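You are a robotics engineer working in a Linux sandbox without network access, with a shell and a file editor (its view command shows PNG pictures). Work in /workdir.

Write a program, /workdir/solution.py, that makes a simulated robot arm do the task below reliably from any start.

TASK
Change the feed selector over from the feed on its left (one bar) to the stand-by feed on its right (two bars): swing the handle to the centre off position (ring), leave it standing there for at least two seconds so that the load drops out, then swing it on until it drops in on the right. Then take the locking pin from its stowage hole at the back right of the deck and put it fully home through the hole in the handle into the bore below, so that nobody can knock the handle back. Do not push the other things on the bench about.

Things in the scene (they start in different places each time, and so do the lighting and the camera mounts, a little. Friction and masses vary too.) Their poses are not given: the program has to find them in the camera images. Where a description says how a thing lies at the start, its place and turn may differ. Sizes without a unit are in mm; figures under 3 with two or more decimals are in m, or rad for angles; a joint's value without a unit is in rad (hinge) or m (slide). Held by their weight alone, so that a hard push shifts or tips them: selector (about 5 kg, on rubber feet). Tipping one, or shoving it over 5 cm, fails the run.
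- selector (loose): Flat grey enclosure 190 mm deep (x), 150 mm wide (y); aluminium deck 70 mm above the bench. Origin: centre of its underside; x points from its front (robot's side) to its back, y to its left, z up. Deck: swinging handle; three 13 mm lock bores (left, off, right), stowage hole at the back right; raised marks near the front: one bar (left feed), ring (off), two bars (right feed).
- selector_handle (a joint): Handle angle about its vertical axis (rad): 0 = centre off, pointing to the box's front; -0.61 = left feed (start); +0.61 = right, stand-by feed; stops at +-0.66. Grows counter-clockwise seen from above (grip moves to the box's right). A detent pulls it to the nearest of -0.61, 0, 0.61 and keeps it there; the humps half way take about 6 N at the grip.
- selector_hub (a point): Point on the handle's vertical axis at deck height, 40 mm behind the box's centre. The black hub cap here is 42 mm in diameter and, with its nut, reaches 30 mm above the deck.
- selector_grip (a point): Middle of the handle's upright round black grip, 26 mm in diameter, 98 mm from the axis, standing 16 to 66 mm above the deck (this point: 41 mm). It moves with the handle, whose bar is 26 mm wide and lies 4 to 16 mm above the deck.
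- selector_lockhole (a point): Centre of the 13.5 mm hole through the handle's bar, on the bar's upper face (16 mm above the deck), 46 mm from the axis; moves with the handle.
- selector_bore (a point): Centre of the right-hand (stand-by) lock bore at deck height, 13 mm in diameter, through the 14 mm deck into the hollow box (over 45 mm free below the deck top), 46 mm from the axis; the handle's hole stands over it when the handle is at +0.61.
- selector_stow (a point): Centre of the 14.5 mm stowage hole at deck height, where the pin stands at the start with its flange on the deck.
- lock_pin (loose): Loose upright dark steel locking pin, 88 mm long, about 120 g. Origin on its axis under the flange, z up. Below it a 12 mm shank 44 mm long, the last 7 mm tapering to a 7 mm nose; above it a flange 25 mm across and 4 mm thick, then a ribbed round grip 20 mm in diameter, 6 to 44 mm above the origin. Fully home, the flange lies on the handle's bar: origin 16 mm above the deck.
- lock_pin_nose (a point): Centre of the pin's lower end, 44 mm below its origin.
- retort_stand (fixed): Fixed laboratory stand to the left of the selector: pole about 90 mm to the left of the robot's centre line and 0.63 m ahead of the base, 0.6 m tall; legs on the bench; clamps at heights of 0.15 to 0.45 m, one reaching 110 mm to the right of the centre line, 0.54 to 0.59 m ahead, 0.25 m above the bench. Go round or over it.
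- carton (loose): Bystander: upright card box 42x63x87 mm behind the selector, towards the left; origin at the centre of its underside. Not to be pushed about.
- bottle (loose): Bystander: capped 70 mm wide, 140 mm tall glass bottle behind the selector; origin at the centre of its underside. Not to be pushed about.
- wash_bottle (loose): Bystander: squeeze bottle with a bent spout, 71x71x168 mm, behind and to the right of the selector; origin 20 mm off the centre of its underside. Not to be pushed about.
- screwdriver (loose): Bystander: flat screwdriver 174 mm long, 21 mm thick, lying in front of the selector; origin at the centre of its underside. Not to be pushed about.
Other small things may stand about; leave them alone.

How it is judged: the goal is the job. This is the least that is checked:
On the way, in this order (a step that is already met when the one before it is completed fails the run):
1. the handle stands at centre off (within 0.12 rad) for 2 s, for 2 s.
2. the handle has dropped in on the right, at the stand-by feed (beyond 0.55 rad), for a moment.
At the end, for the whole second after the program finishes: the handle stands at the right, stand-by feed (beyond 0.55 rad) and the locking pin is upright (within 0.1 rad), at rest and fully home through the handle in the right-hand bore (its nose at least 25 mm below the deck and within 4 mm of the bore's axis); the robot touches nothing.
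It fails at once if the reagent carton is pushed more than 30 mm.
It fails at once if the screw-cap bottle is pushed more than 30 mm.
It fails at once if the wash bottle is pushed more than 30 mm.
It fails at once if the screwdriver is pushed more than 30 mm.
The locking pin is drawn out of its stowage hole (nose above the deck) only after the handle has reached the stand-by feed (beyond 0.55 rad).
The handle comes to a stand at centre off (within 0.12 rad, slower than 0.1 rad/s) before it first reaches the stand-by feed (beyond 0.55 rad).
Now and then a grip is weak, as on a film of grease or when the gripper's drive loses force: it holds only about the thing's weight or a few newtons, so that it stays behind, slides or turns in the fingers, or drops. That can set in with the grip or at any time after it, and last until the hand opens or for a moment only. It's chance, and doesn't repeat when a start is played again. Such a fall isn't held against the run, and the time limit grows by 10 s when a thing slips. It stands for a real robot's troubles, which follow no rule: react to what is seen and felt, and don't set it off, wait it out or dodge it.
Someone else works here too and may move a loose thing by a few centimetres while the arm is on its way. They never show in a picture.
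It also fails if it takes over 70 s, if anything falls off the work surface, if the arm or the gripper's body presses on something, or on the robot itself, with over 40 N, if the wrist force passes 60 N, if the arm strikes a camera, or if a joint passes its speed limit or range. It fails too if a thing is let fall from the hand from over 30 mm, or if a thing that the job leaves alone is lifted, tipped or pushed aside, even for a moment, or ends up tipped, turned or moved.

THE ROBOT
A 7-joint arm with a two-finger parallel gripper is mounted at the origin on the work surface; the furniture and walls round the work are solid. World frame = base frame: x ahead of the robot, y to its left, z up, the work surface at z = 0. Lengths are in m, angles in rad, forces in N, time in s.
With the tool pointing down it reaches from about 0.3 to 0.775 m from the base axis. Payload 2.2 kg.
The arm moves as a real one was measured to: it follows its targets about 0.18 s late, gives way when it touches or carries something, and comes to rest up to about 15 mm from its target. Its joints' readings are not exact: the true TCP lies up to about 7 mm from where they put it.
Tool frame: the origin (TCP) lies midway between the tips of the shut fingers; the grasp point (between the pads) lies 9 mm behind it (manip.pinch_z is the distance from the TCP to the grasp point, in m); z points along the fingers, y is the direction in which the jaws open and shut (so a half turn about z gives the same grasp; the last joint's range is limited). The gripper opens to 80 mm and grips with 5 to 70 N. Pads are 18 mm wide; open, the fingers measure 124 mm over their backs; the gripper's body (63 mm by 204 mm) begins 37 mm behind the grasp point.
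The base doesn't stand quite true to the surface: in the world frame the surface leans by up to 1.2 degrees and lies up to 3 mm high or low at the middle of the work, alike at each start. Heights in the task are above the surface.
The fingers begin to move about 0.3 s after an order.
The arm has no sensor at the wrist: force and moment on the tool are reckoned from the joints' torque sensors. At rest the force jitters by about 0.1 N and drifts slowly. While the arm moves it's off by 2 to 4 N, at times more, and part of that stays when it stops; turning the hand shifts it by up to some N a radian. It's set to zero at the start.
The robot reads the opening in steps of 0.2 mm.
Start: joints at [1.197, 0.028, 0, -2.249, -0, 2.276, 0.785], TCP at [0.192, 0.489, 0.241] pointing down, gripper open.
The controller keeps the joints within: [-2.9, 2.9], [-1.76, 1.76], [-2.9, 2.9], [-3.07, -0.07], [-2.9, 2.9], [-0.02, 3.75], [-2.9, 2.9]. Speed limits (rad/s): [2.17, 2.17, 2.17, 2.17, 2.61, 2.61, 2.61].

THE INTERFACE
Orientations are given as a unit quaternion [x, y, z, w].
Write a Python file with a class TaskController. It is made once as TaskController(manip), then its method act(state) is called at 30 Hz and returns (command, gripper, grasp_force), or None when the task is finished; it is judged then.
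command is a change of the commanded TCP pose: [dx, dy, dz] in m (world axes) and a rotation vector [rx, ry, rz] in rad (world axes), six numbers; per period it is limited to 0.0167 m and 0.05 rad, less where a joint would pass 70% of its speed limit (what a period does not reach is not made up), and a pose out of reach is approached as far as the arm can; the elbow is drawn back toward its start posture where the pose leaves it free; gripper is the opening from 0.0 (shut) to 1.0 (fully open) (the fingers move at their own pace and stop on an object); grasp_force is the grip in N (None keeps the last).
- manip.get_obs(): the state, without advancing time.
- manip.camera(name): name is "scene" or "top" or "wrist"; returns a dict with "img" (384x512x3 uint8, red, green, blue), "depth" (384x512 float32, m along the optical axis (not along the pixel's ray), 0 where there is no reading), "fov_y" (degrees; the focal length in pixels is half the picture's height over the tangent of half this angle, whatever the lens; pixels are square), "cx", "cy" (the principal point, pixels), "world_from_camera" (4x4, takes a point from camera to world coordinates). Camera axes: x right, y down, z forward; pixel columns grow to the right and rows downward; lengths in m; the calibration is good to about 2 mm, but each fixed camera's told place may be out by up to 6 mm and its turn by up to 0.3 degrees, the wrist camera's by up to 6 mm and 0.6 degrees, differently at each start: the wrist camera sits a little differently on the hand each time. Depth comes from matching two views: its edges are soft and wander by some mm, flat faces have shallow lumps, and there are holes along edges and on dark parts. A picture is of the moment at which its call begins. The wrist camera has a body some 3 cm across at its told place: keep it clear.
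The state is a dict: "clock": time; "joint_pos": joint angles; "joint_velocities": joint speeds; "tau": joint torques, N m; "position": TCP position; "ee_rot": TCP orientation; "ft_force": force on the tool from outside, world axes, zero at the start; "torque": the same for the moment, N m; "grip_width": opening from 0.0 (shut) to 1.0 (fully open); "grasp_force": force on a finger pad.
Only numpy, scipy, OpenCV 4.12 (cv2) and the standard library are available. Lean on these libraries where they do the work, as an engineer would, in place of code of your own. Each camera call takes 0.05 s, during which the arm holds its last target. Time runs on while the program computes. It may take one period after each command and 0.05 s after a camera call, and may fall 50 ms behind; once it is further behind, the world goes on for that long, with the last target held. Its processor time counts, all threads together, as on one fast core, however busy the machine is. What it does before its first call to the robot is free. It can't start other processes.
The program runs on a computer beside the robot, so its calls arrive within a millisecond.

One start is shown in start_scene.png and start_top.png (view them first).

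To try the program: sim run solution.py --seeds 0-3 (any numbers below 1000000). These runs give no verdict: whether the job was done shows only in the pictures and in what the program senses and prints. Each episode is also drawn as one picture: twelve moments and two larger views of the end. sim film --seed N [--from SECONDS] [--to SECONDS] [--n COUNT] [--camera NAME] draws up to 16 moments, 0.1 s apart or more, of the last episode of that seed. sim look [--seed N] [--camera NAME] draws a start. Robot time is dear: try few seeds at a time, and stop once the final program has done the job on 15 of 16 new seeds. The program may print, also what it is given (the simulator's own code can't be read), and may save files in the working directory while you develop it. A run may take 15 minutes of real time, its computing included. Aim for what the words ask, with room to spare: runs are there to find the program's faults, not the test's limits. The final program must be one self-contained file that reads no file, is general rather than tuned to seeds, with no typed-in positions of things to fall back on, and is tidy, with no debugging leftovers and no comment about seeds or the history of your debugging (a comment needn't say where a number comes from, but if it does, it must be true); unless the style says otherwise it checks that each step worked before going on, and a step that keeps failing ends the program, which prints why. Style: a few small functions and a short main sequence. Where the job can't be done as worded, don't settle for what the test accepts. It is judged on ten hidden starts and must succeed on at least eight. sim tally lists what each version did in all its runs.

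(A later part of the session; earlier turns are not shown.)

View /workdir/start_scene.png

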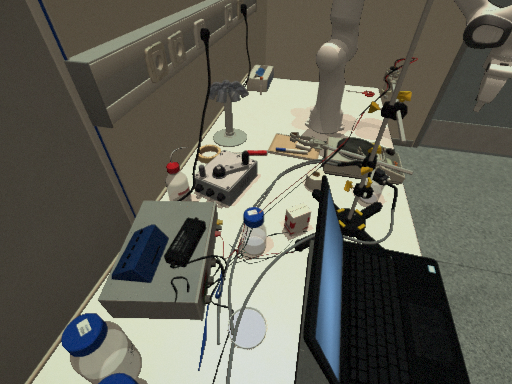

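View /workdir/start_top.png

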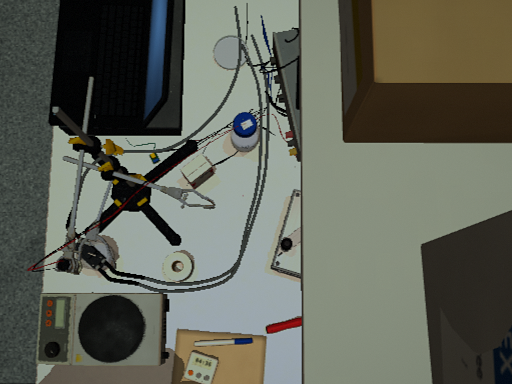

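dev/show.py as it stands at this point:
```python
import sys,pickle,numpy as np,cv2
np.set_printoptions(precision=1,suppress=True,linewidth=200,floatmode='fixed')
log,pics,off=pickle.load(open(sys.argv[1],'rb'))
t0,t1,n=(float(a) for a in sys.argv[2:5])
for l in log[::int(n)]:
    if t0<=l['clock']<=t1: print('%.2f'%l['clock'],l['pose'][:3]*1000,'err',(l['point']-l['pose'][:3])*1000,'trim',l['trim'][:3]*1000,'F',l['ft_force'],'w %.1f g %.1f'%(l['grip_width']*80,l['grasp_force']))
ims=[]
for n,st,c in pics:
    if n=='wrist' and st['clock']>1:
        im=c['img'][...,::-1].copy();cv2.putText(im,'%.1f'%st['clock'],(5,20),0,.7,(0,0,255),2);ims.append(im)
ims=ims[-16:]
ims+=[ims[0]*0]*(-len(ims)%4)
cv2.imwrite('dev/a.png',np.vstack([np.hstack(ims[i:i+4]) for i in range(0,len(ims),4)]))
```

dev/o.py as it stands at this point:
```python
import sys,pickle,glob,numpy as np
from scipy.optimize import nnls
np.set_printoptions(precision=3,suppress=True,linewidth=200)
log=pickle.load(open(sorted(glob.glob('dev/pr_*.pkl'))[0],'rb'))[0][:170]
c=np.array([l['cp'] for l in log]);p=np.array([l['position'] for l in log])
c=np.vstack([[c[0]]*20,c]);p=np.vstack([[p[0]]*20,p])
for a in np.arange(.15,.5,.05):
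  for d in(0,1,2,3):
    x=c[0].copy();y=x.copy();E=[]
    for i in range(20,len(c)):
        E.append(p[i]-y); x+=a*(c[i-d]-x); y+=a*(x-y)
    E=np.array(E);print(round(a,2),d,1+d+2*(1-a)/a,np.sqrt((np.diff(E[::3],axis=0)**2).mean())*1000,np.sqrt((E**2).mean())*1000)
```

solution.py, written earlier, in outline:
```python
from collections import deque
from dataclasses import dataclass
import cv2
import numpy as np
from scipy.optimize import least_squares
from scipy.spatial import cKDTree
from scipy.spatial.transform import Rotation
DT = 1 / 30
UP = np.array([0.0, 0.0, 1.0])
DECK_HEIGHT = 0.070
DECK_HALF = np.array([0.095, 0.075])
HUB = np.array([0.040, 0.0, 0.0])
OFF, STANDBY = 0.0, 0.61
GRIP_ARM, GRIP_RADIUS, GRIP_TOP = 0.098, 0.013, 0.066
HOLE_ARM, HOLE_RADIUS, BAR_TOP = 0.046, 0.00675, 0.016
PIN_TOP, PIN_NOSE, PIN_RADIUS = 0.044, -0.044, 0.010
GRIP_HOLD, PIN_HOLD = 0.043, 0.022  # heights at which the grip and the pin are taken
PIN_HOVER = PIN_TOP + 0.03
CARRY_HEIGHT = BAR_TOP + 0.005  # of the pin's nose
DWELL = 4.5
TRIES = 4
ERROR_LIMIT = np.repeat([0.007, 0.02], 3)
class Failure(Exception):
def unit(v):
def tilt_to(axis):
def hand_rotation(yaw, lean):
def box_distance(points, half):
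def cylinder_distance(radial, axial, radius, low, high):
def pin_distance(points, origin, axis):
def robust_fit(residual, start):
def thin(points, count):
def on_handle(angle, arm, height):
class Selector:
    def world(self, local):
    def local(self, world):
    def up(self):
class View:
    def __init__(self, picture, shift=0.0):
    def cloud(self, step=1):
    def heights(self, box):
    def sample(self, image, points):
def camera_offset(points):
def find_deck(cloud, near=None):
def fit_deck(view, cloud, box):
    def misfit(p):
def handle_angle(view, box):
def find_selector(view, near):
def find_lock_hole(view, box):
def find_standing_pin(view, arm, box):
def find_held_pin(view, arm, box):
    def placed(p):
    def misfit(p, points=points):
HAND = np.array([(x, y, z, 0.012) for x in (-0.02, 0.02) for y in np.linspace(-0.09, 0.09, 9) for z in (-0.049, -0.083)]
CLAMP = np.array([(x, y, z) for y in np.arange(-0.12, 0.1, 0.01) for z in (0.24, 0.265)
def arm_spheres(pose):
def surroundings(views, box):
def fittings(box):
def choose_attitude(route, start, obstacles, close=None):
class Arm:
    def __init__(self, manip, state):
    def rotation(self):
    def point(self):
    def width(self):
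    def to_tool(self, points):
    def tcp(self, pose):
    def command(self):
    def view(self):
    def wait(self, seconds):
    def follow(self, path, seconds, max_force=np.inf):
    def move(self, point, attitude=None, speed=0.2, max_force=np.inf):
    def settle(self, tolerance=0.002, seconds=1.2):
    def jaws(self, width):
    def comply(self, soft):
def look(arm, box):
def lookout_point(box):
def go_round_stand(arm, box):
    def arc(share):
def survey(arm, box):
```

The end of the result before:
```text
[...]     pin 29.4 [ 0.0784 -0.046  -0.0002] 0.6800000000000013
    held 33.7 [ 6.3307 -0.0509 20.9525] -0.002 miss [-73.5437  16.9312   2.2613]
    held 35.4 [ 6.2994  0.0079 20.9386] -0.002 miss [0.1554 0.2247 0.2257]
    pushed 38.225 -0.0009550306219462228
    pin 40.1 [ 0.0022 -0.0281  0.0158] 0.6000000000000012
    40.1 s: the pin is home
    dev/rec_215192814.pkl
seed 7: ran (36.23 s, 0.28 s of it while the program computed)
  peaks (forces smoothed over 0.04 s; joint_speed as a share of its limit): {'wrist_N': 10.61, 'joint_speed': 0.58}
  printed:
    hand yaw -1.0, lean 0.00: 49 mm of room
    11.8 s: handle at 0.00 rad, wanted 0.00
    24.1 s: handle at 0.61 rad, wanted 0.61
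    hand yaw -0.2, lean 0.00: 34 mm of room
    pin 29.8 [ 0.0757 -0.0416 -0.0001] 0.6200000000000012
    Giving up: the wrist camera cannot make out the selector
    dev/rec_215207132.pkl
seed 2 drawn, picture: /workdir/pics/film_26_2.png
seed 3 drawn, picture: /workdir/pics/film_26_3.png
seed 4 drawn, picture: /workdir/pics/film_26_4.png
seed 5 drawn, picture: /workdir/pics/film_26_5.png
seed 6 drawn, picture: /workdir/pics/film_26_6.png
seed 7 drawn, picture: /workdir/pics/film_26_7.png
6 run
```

```bash
cd /workdir; python3 dev/show.py dev/rec_215100653.pkl 16 25 6; cp dev/a.png dev/b.png;  python3 dev/show.py dev/rec_215207132.pkl 29 40 5
```

View /workdir/dev/b.png

View /workdir/dev/a.png

```text
16.02 [ 426.3 -273.4  117.1] err [-0.4  0.1  0.1] trim [-4.2 -0.9  2.9] F [6.4 9.1 1.1] w 59.9 g 0.0
16.22 [ 426.3 -273.4  117.1] err [-0.4  0.1  0.1] trim [-3.8 -1.0  2.8] F [6.3 9.2 1.0] w 59.9 g 0.0
16.42 [ 426.3 -273.4  123.9] err [-0.4  0.1 -6.7] trim [-3.4 -1.1  2.7] F [6.1 9.1 1.2] w 59.9 g 0.0
16.62 [ 426.3 -273.4  150.4] err [  0.8  -0.7 -29.4] trim [-4.4 -0.2  5.6] F [ 6.2  8.4 -1.5] w 59.9 g 0.0
16.82 [ 426.3 -273.4  164.7] err [  0.2  -0.5 -21.1] trim [-4.9  0.5  8.7] F [ 4.4  6.3 -1.5] w 64.0 g 0.0
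17.02 [ 426.3 -273.4  164.7] err [-1.2  0.1  3.9] trim [-3.0  0.1 -1.8] F [5.8 7.7 0.9] w 64.0 g 0.0
17.22 [ 425.6 -273.1  164.7] err [-1.4  0.4  2.8] trim [-0.7 -0.7 -4.2] F [6.4 5.5 0.7] w 64.0 g 0.0
17.42 [ 413.1 -268.8  164.7] err [ 9.8 -3.0 -2.0] trim [ 2.2 -2.3  0.4] F [6.7 8.0 0.2] w 64.0 g 0.0
17.62 [ 404.3 -265.8  164.7] err [16.8 -5.9 -2.5] trim [-7.0  1.1  2.9] F [7.5 8.8 0.9] w 64.0 g 0.0
17.82 [ 404.3 -265.8  164.7] err [ 5.1 -2.1 -2.6] trim [-10.5   2.9   6.0] F [6.9 7.8 0.5] w 64.0 g 0.0
18.07 [ 408.6 -267.2  164.7] err [-5.8  3.2  2.8] trim [-6.4 -0.4  1.3] F [5.0 6.4 0.1] w 64.0 g 0.0
18.27 [ 421.4 -271.4  164.8] err [-18.3   7.2   2.9] trim [-1.1 -3.2 -2.0] F [ 5.9  5.5 -0.2] w 64.0 g 0.0
18.47 [ 425.7 -272.8  163.4] err [-13.9   3.3   4.5] trim [ 7.4 -4.3 -5.1] F [ 3.7  8.8 -0.4] w 64.0 g 0.0
18.67 [ 425.8 -272.8  154.1] err [-1.4 -1.7  8.4] trim [ 5.7 -0.7 -3.0] F [4.0 6.7 1.0] w 64.0 g 0.0
18.87 [ 425.8 -272.9  139.7] err [-0.3 -0.0 12.8] trim [ 5.2 -1.2  1.4] F [5.6 7.2 1.5] w 64.0 g 0.0
19.07 [ 425.9 -272.9  125.5] err [ 1.1 -0.8 19.5] trim [ 4.1 -0.4 -3.8] F [5.0 7.3 1.0] w 64.0 g 0.0
19.27 [ 425.9 -272.9  117.6] err [ 2.0 -1.3 11.1] trim [ 1.2  1.3 -4.5] F [ 5.8  6.8 -0.3] w 64.0 g 0.0
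19.47 [ 425.9 -272.9  116.9] err [ 1.4 -0.7 -1.5] trim [0.2 1.7 1.7] F [5.8 7.7 1.2] w 64.0 g 0.0
19.67 [ 425.9 -272.9  116.9] err [ 2.2 -1.2 -1.6] trim [-2.3  3.1  2.5] F [5.6 9.3 0.8] w 64.0 g 0.0
19.87 [ 425.9 -272.9  116.9] err [ 2.2 -1.2 -1.5] trim [-4.4  4.3  3.9] F [4.9 9.1 1.1] w 64.0 g 0.0
20.07 [ 425.9 -272.9  116.9] err [ 1.1 -0.5 -0.7] trim [-5.3  4.6  4.4] F [ 5.3  8.3 -0.4] w 64.0 g 0.0
20.27 [ 425.9 -272.9  116.9] err [0.1 0.1 0.3] trim [-5.3  4.6  4.4] F [ 5.5  8.2 -0.2] w 64.0 g 0.0
20.47 [ 425.9 -272.9  116.9] err [-0.2  0.3  0.5] trim [-5.3  4.6  4.4] F [6.4 8.6 0.0] w 60.6 g 0.0
20.67 [ 425.9 -272.9  116.9] err [-0.3  0.4  0.5] trim [-5.3  4.6  4.4] F [ 6.3  8.3 -0.1] w 41.7 g 0.0
20.87 [ 425.9 -272.9  116.9] err [-0.1  0.3  0.5] trim [-5.3  4.6  4.4] F [ 7.7  7.8 -0.1] w 25.0 g 40.0
21.07 [ 425.5 -274.4  116.9] err [0.3 1.8 0.5] trim [-5.2  4.4  4.1] F [ 6.7  8.1 -0.1] w 25.0 g 40.0
21.27 [ 424.2 -281.0  116.9] err [1.7 8.3 0.5] trim [-5.6  2.5  3.6] F [ 6.4  8.3 -0.2] w 25.0 g 40.0
21.47 [ 423.1 -289.9  116.9] err [ 1.6 13.1  0.5] trim [-6.0 -1.6  3.1] F [14.2  7.3 -6.9] w 25.0 g 40.0
21.67 [ 422.8 -298.8  116.9] err [ 0.4 13.5  0.4] trim [-6.0 -4.6  2.7] F [11.7  9.6 -3.5] w 25.0 g 40.0
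21.87 [ 423.3 -307.8  117.0] err [-0.9 12.6  0.3] trim [-5.5 -6.5  2.4] F [ 9.8  8.1 -4.3] w 25.0 g 40.0
22.07 [ 424.7 -316.6  117.0] err [-1.9 10.1  0.1] trim [-4.9 -5.4  2.3] F [ 9.3  7.3 -5.0] w 25.0 g 40.0
22.27 [ 426.9 -325.3  117.0] err [-2.7  8.8  0.0] trim [-4.7 -3.3  2.3] F [ 9.8  7.1 -5.3] w 25.0 g 40.0
22.47 [ 428.7 -330.9  117.0] err [-2.8  6.9 -0.1] trim [-4.1 -3.5  2.3] F [ 6.3  5.9 -4.9] w 25.0 g 40.0
22.67 [ 429.0 -331.7  117.0] err [-1.5  2.8 -0.1] trim [-3.0 -4.9  2.4] F [ 6.1  7.0 -4.4] w 25.0 g 40.0
22.87 [ 429.0 -331.7  117.0] err [-0.9  0.9 -0.1] trim [-2.2 -5.7  2.6] F [ 5.8  5.9 -4.4] w 25.0 g 40.0
23.07 [ 429.0 -331.7  117.0] err [-0.7  0.5 -0.1] trim [-2.2 -5.7  2.6] F [ 6.3  6.4 -3.5] w 25.0 g 40.0
23.27 [ 429.0 -331.7  117.0] err [-0.8  0.5 -0.1] trim [-2.2 -5.7  2.6] F [3.4 6.8 0.6] w 28.4 g 0.0
23.47 [ 429.0 -331.7  117.0] err [-0.6 -0.1  0.6] trim [-2.2 -5.7  2.6] F [2.6 6.4 0.7] w 47.3 g 0.0
23.67 [ 429.0 -331.7  117.0] err [-0.6 -0.1  0.7] trim [-2.2 -5.7  2.6] F [ 2.7  6.3 -0.0] w 59.7 g 0.0
23.87 [ 429.0 -331.7  117.0] err [-0.6 -0.1  0.7] trim [-1.9 -5.6  2.2] F [2.6 6.2 0.3] w 59.9 g 0.0
24.12 [ 429.0 -331.7  121.1] err [-0.7 -0.3 -3.3] trim [-1.1 -5.4  1.5] F [2.4 5.8 0.3] w 59.9 g 0.0
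24.32 [ 429.0 -331.7  145.3] err [  0.2  -1.2 -26.0] trim [-1.4 -3.9  3.6] F [ 2.1  6.9 -0.9] w 59.9 g 0.0
24.52 [ 429.0 -331.7  163.4] err [  1.5  -2.8 -25.7] trim [-3.6 -0.4  8.9] F [ 2.8  6.9 -0.7] w 59.9 g 0.0
24.72 [ 433.9 -327.6  172.2] err [-4.0 -7.2 -5.7] trim [-4.3  3.0 -1.2] F [2.0 6.6 1.6] w 59.9 g 0.0
24.92 [ 450.3 -313.9  199.0] err [-18.7 -16.2 -26.6] trim [-1.7  4.8 -2.5] F [ 1.8  5.8 -2.7] w 59.9 g 0.0
29.11 [ 557.2 -292.6  201.8] err [-28.6  22.4  36.2] trim [ 5.4 -0.3 -7.1] F [-0.0 -3.3  1.6] w 40.0 g 0.0
29.27 [ 574.0 -307.4  176.4] err [-31.0  26.2  35.7] trim [11.3 -6.4 -6.3] F [-4.0 -2.3  0.3] w 40.0 g 0.0
29.44 [ 587.5 -319.2  156.2] err [-21.6  20.2  26.9] trim [10.3 -7.1 -1.3] F [-0.6 -3.3  0.2] w 40.0 g 0.0
29.61 [ 592.6 -323.6  148.5] err [-9.3  8.2 11.2] trim [ 7.7 -4.6  3.1] F [-2.8 -2.4  1.1] w 40.0 g 0.0
29.77 [ 592.6 -323.6  148.5] err [-1.7 -0.0  1.2] trim [ 7.6 -2.3  4.1] F [-2.2 -3.8  1.0] w 40.0 g 0.0
29.99 [ 592.0 -322.4  148.1] err [ 2.6 -2.5  3.9] trim [ 4.6 -1.1 -1.2] F [-0.7 -2.6  1.1] w 40.0 g 0.0
30.16 [ 591.3 -321.1  147.6] err [ 3.3 -3.3  3.5] trim [ 2.5  0.1 -3.6] F [-3.2 -2.6  2.0] w 40.0 g 0.0
30.32 [ 591.2 -321.0  145.2] err [ 3.1 -2.5  3.4] trim [ 0.1  1.8 -3.3] F [-2.6 -3.7  0.2] w 40.0 g 0.0
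30.49 [ 591.2 -321.1  136.9] err [ 2.2 -1.2  9.3] trim [-1.5  2.5 -2.8] F [-1.5 -3.3  2.5] w 40.0 g 0.0
30.66 [ 591.2 -321.2  125.1] err [ 0.7 -0.1 15.9] trim [-1.3  2.3 -4.1] F [-2.2 -2.3  2.1] w 40.0 g 0.0
30.82 [ 591.1 -321.4  113.3] err [-0.4  0.7 16.5] trim [-0.4  1.5 -4.0] F [-1.3 -4.6  1.0] w 40.0 g 0.0
30.99 [ 591.1 -321.5  102.2] err [-0.6  1.0 13.9] trim [ 0.3  0.7 -1.4] F [-0.8 -4.1  1.4] w 40.0 g 0.0
31.16 [ 591.1 -321.6   96.3] err [-0.6  1.1  8.9] trim [ 0.8 -0.3 -0.2] F [ 0.6 -3.6  0.3] w 40.0 g 0.0
31.32 [ 591.1 -321.6   95.6] err [-0.6  1.2  3.8] trim [ 1.3 -1.3 -1.7] F [-1.2 -3.2  2.4] w 40.0 g 0.0
31.49 [ 591.1 -321.6   95.6] err [-0.8  1.0  1.6] trim [ 2.1 -2.0 -3.0] F [-1.7 -3.5  0.9] w 40.0 g 0.0
31.66 [ 591.1 -321.6   95.6] err [-1.0  0.6  0.9] trim [ 3.0 -2.4 -3.6] F [-0.8 -3.5  1.5] w 40.0 g 0.0
31.82 [ 591.1 -321.6   95.6] err [-1.1  0.6  0.3] trim [ 4.0 -2.9 -3.6] F [-1.4 -3.2  1.6] w 40.0 g 0.0
31.99 [ 591.1 -321.6   95.6] err [-1.1  0.6  0.1] trim [ 4.9 -3.4 -3.5] F [-1.7 -3.7  1.6] w 40.0 g 0.0
32.16 [ 591.1 -321.6   95.6] err [-1.0  0.6  0.1] trim [ 5.8 -3.9 -3.6] F [-1.5 -3.3  1.8] w 40.0 g 0.0
32.33 [ 591.1 -321.6   95.6] err [-0.4  0.3  0.2] trim [ 5.9 -4.0 -3.7] F [-2.3 -2.6  1.3] w 40.0 g 0.0
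32.49 [ 591.1 -321.6   95.6] err [-0.1  0.1  0.0] trim [ 5.9 -4.0 -3.7] F [-2.0 -2.1  1.1] w 40.0 g 0.0
32.66 [ 591.1 -321.6   95.6] err [ 0.0  0.0 -0.1] trim [ 5.9 -4.0 -3.7] F [-2.2 -2.2  1.4] w 30.8 g 0.0
32.83 [ 591.1 -321.6   95.6] err [ 0.1 -0.0 -0.1] trim [ 5.9 -4.0 -3.7] F [-1.7 -1.5  1.4] w 18.9 g 40.0
32.99 [ 591.1 -321.6   97.6] err [ 0.1 -0.0 -2.2] trim [ 5.8 -4.0 -3.6] F [-1.5 -1.4  1.3] w 18.9 g 40.0
33.16 [ 591.1 -321.4  107.9] err [  0.1  -0.2 -12.3] trim [ 5.6 -3.9 -2.4] F [-1.9 -1.5 -0.0] w 18.9 g 40.0
33.33 [ 591.2 -321.2  124.7] err [  1.3  -0.4 -27.3] trim [ 3.9 -3.7  5.4] F [-0.8 -0.5 -0.7] w 18.9 g 40.0
33.49 [ 591.2 -321.0  141.8] err [  1.9  -0.8 -30.9] trim [ 2.0 -3.1 11.5] F [-3.3 -2.4 -3.1] w 18.9 g 40.0
33.66 [ 591.3 -320.9  155.5] err [  2.4  -1.4 -18.3] trim [-0.3 -1.8  5.8] F [-0.6 -4.4  0.6] w 18.9 g 40.0
33.83 [ 591.3 -320.8  160.6] err [ 3.2 -2.1 -2.7] trim [-3.8  0.4 -3.2] F [-0.9 -4.4  0.0] w 18.9 g 40.0
33.99 [ 591.3 -320.8  160.6] err [ 1.1 -0.9 -1.7] trim [-3.6  0.6 -1.3] F [-0.3 -3.3 -1.4] w 18.9 g 40.0
34.21 [ 591.3 -320.8  160.6] err [ 0.4 -0.6 -2.6] trim [-3.5  0.8  2.4] F [-0.5 -3.6 -0.2] w 18.9 g 40.0
34.42 [ 591.3 -320.8  160.6] err [ 0.4 -0.6 -2.6] trim [-3.9  1.3  4.7] F [-0.4 -3.8 -0.7] w 18.9 g 40.0
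34.64 [ 591.3 -320.8  160.6] err [ 0.7 -0.7 -1.4] trim [-4.5  2.0  5.4] F [-1.0 -3.9 -1.2] w 18.9 g 40.0
34.86 [ 591.3 -320.8  160.6] err [ 1.0 -0.9 -0.0] trim [-5.6  2.8  4.7] F [-2.6 -4.0 -1.2] w 18.9 g 40.0
```

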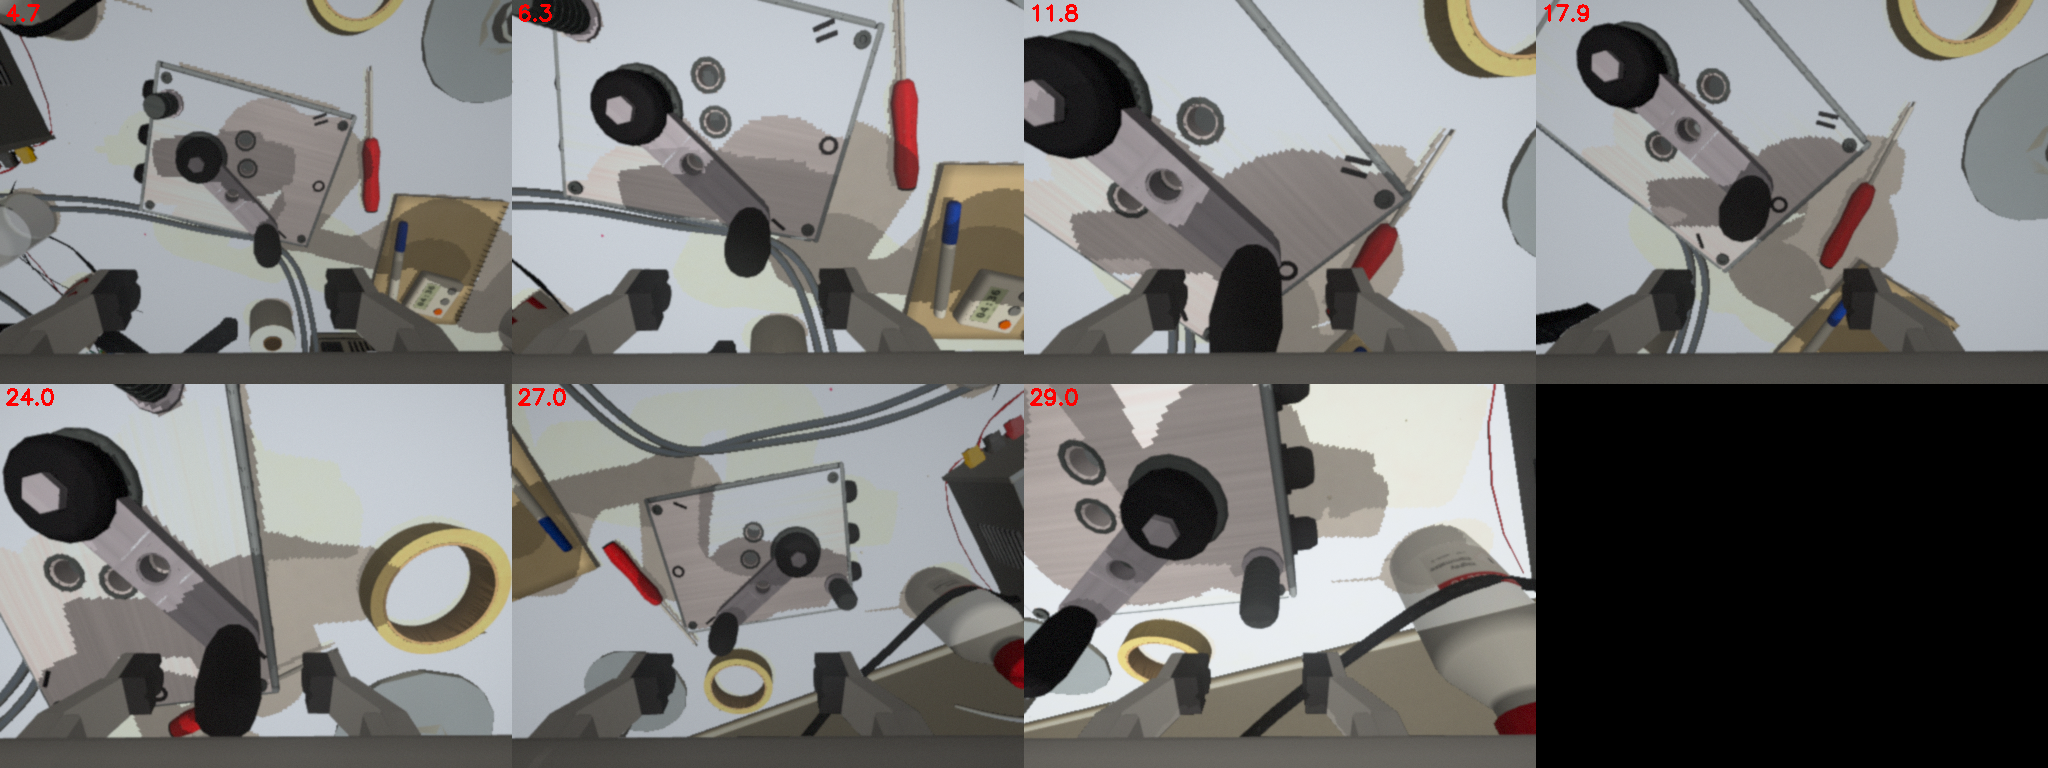

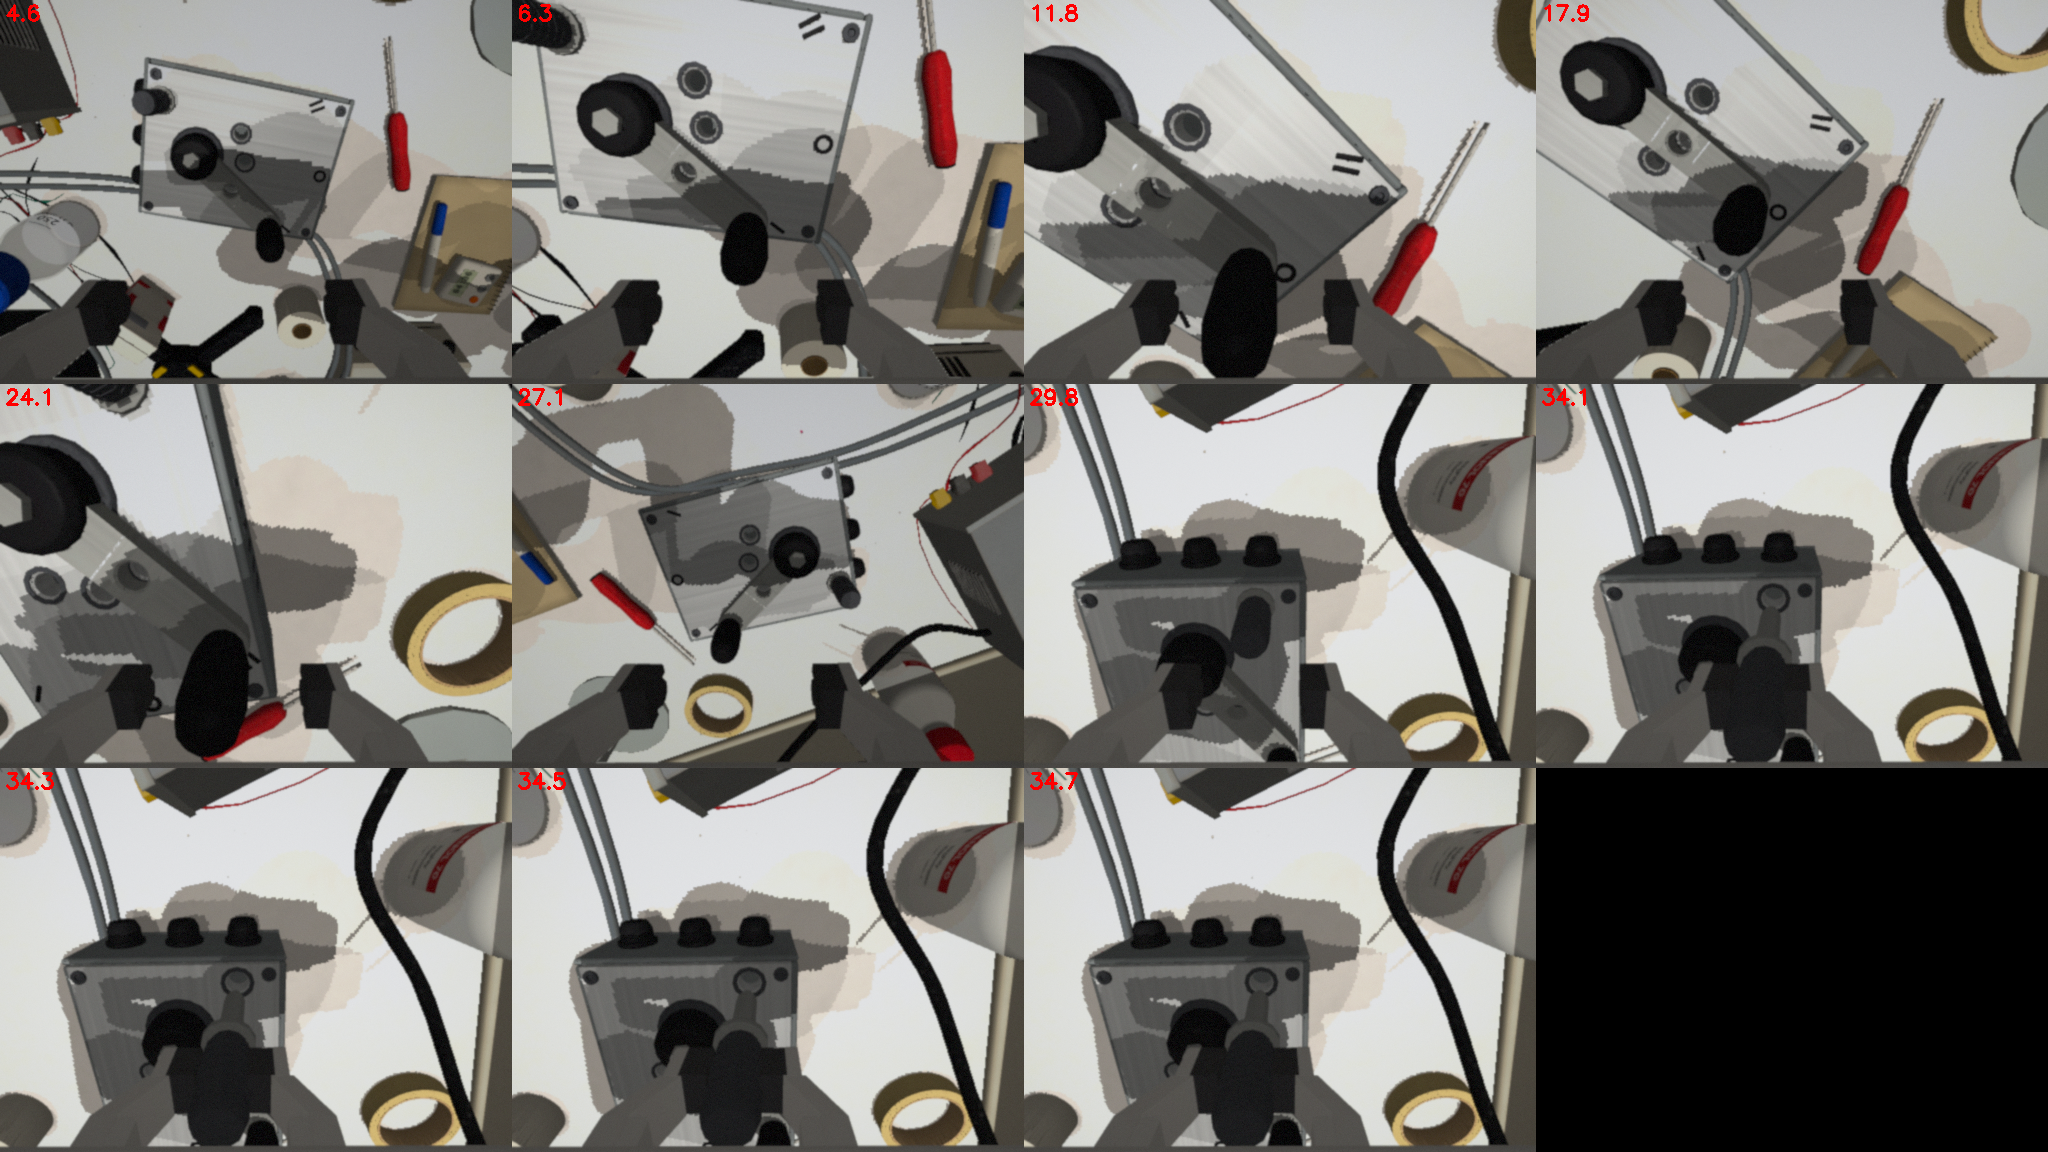

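```bash
cd /workdir; cat > dev/lib.py <<'E'
import sys,pickle,glob,time; sys.path.insert(0,'.')
from solution import *
np.set_printoptions(precision=1,suppress=True,linewidth=200,floatmode='fixed')
class M: pinch_z=.0088
def views(f):
    log,pics,off=pickle.load(open(f,'rb'))
    for n,st,c in pics:
        if n=='wrist' and st['clock']>1:
            a=Arm(M,st);yield st['clock'],a,View(c,a.rotation.apply(off)),c
E
cat > dev/o.py <<'E'
from lib import *
ims=[]
for f in sorted(glob.glob('dev/rec_*'))[:2]:
  b=None
  for t,a,v,c in list(views(f)):
    b=find_selector(v,a.point if b is None else b.centre)
    if t<6 or 28<t<33:
        L=b.local(v.cloud());im=np.zeros((400,1000,3),np.uint8)
        r=np.linalg.norm((L-HUB)[:,:2],axis=1);k=(r<.04)&(L[:,2]>-.005)&(L[:,2]<.07)
        im[(370-L[k,2]*5000).astype(int),(r[k]*5000).astype(int)]=255
        for c0,x0 in((on_handle(b.angle,GRIP_ARM,0),300),(np.array([.076,-.042,0]),600)):
            r=np.linalg.norm((L-c0)[:,:2],axis=1);k=(r<.03)&(L[:,2]>-.005)&(L[:,2]<.073)
            im[(370-L[k,2]*5000).astype(int),x0+(r[k]*5000).astype(int)]=255
        for z in range(0,70,10): im[370-z*5,::4]=(0,255,0)
        for x in range(0,1000,50): im[::4,x]=(0,255,0)
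        ims.append(im[:,:800])
cv2.imwrite('dev/a.png',np.vstack([np.hstack(ims[:2]),np.hstack(ims[2:4]),np.hstack(ims[4:6])]))
E
python3 dev/o.py
```

View /workdir/dev/a.png

```text
Traceback (most recent call last):
  File "/workdir/dev/o.py", line 17, in <module>
    cv2.imwrite('dev/a.png',np.vstack([np.hstack(ims[:2]),np.hstack(ims[2:4]),np.hstack(ims[4:6])]))
                            ~~~~~~~~~^^^^^^^^^^^^^^^^^^^^^^^^^^^^^^^^^^^^^^^^^^^^^^^^^^^^^^^^^^^^^^
ValueError: all the input array dimensions except for the concatenation axis must match exactly, but along dimension 1, the array at index 0 has size 1600 and the array at index 2 has size 800
```

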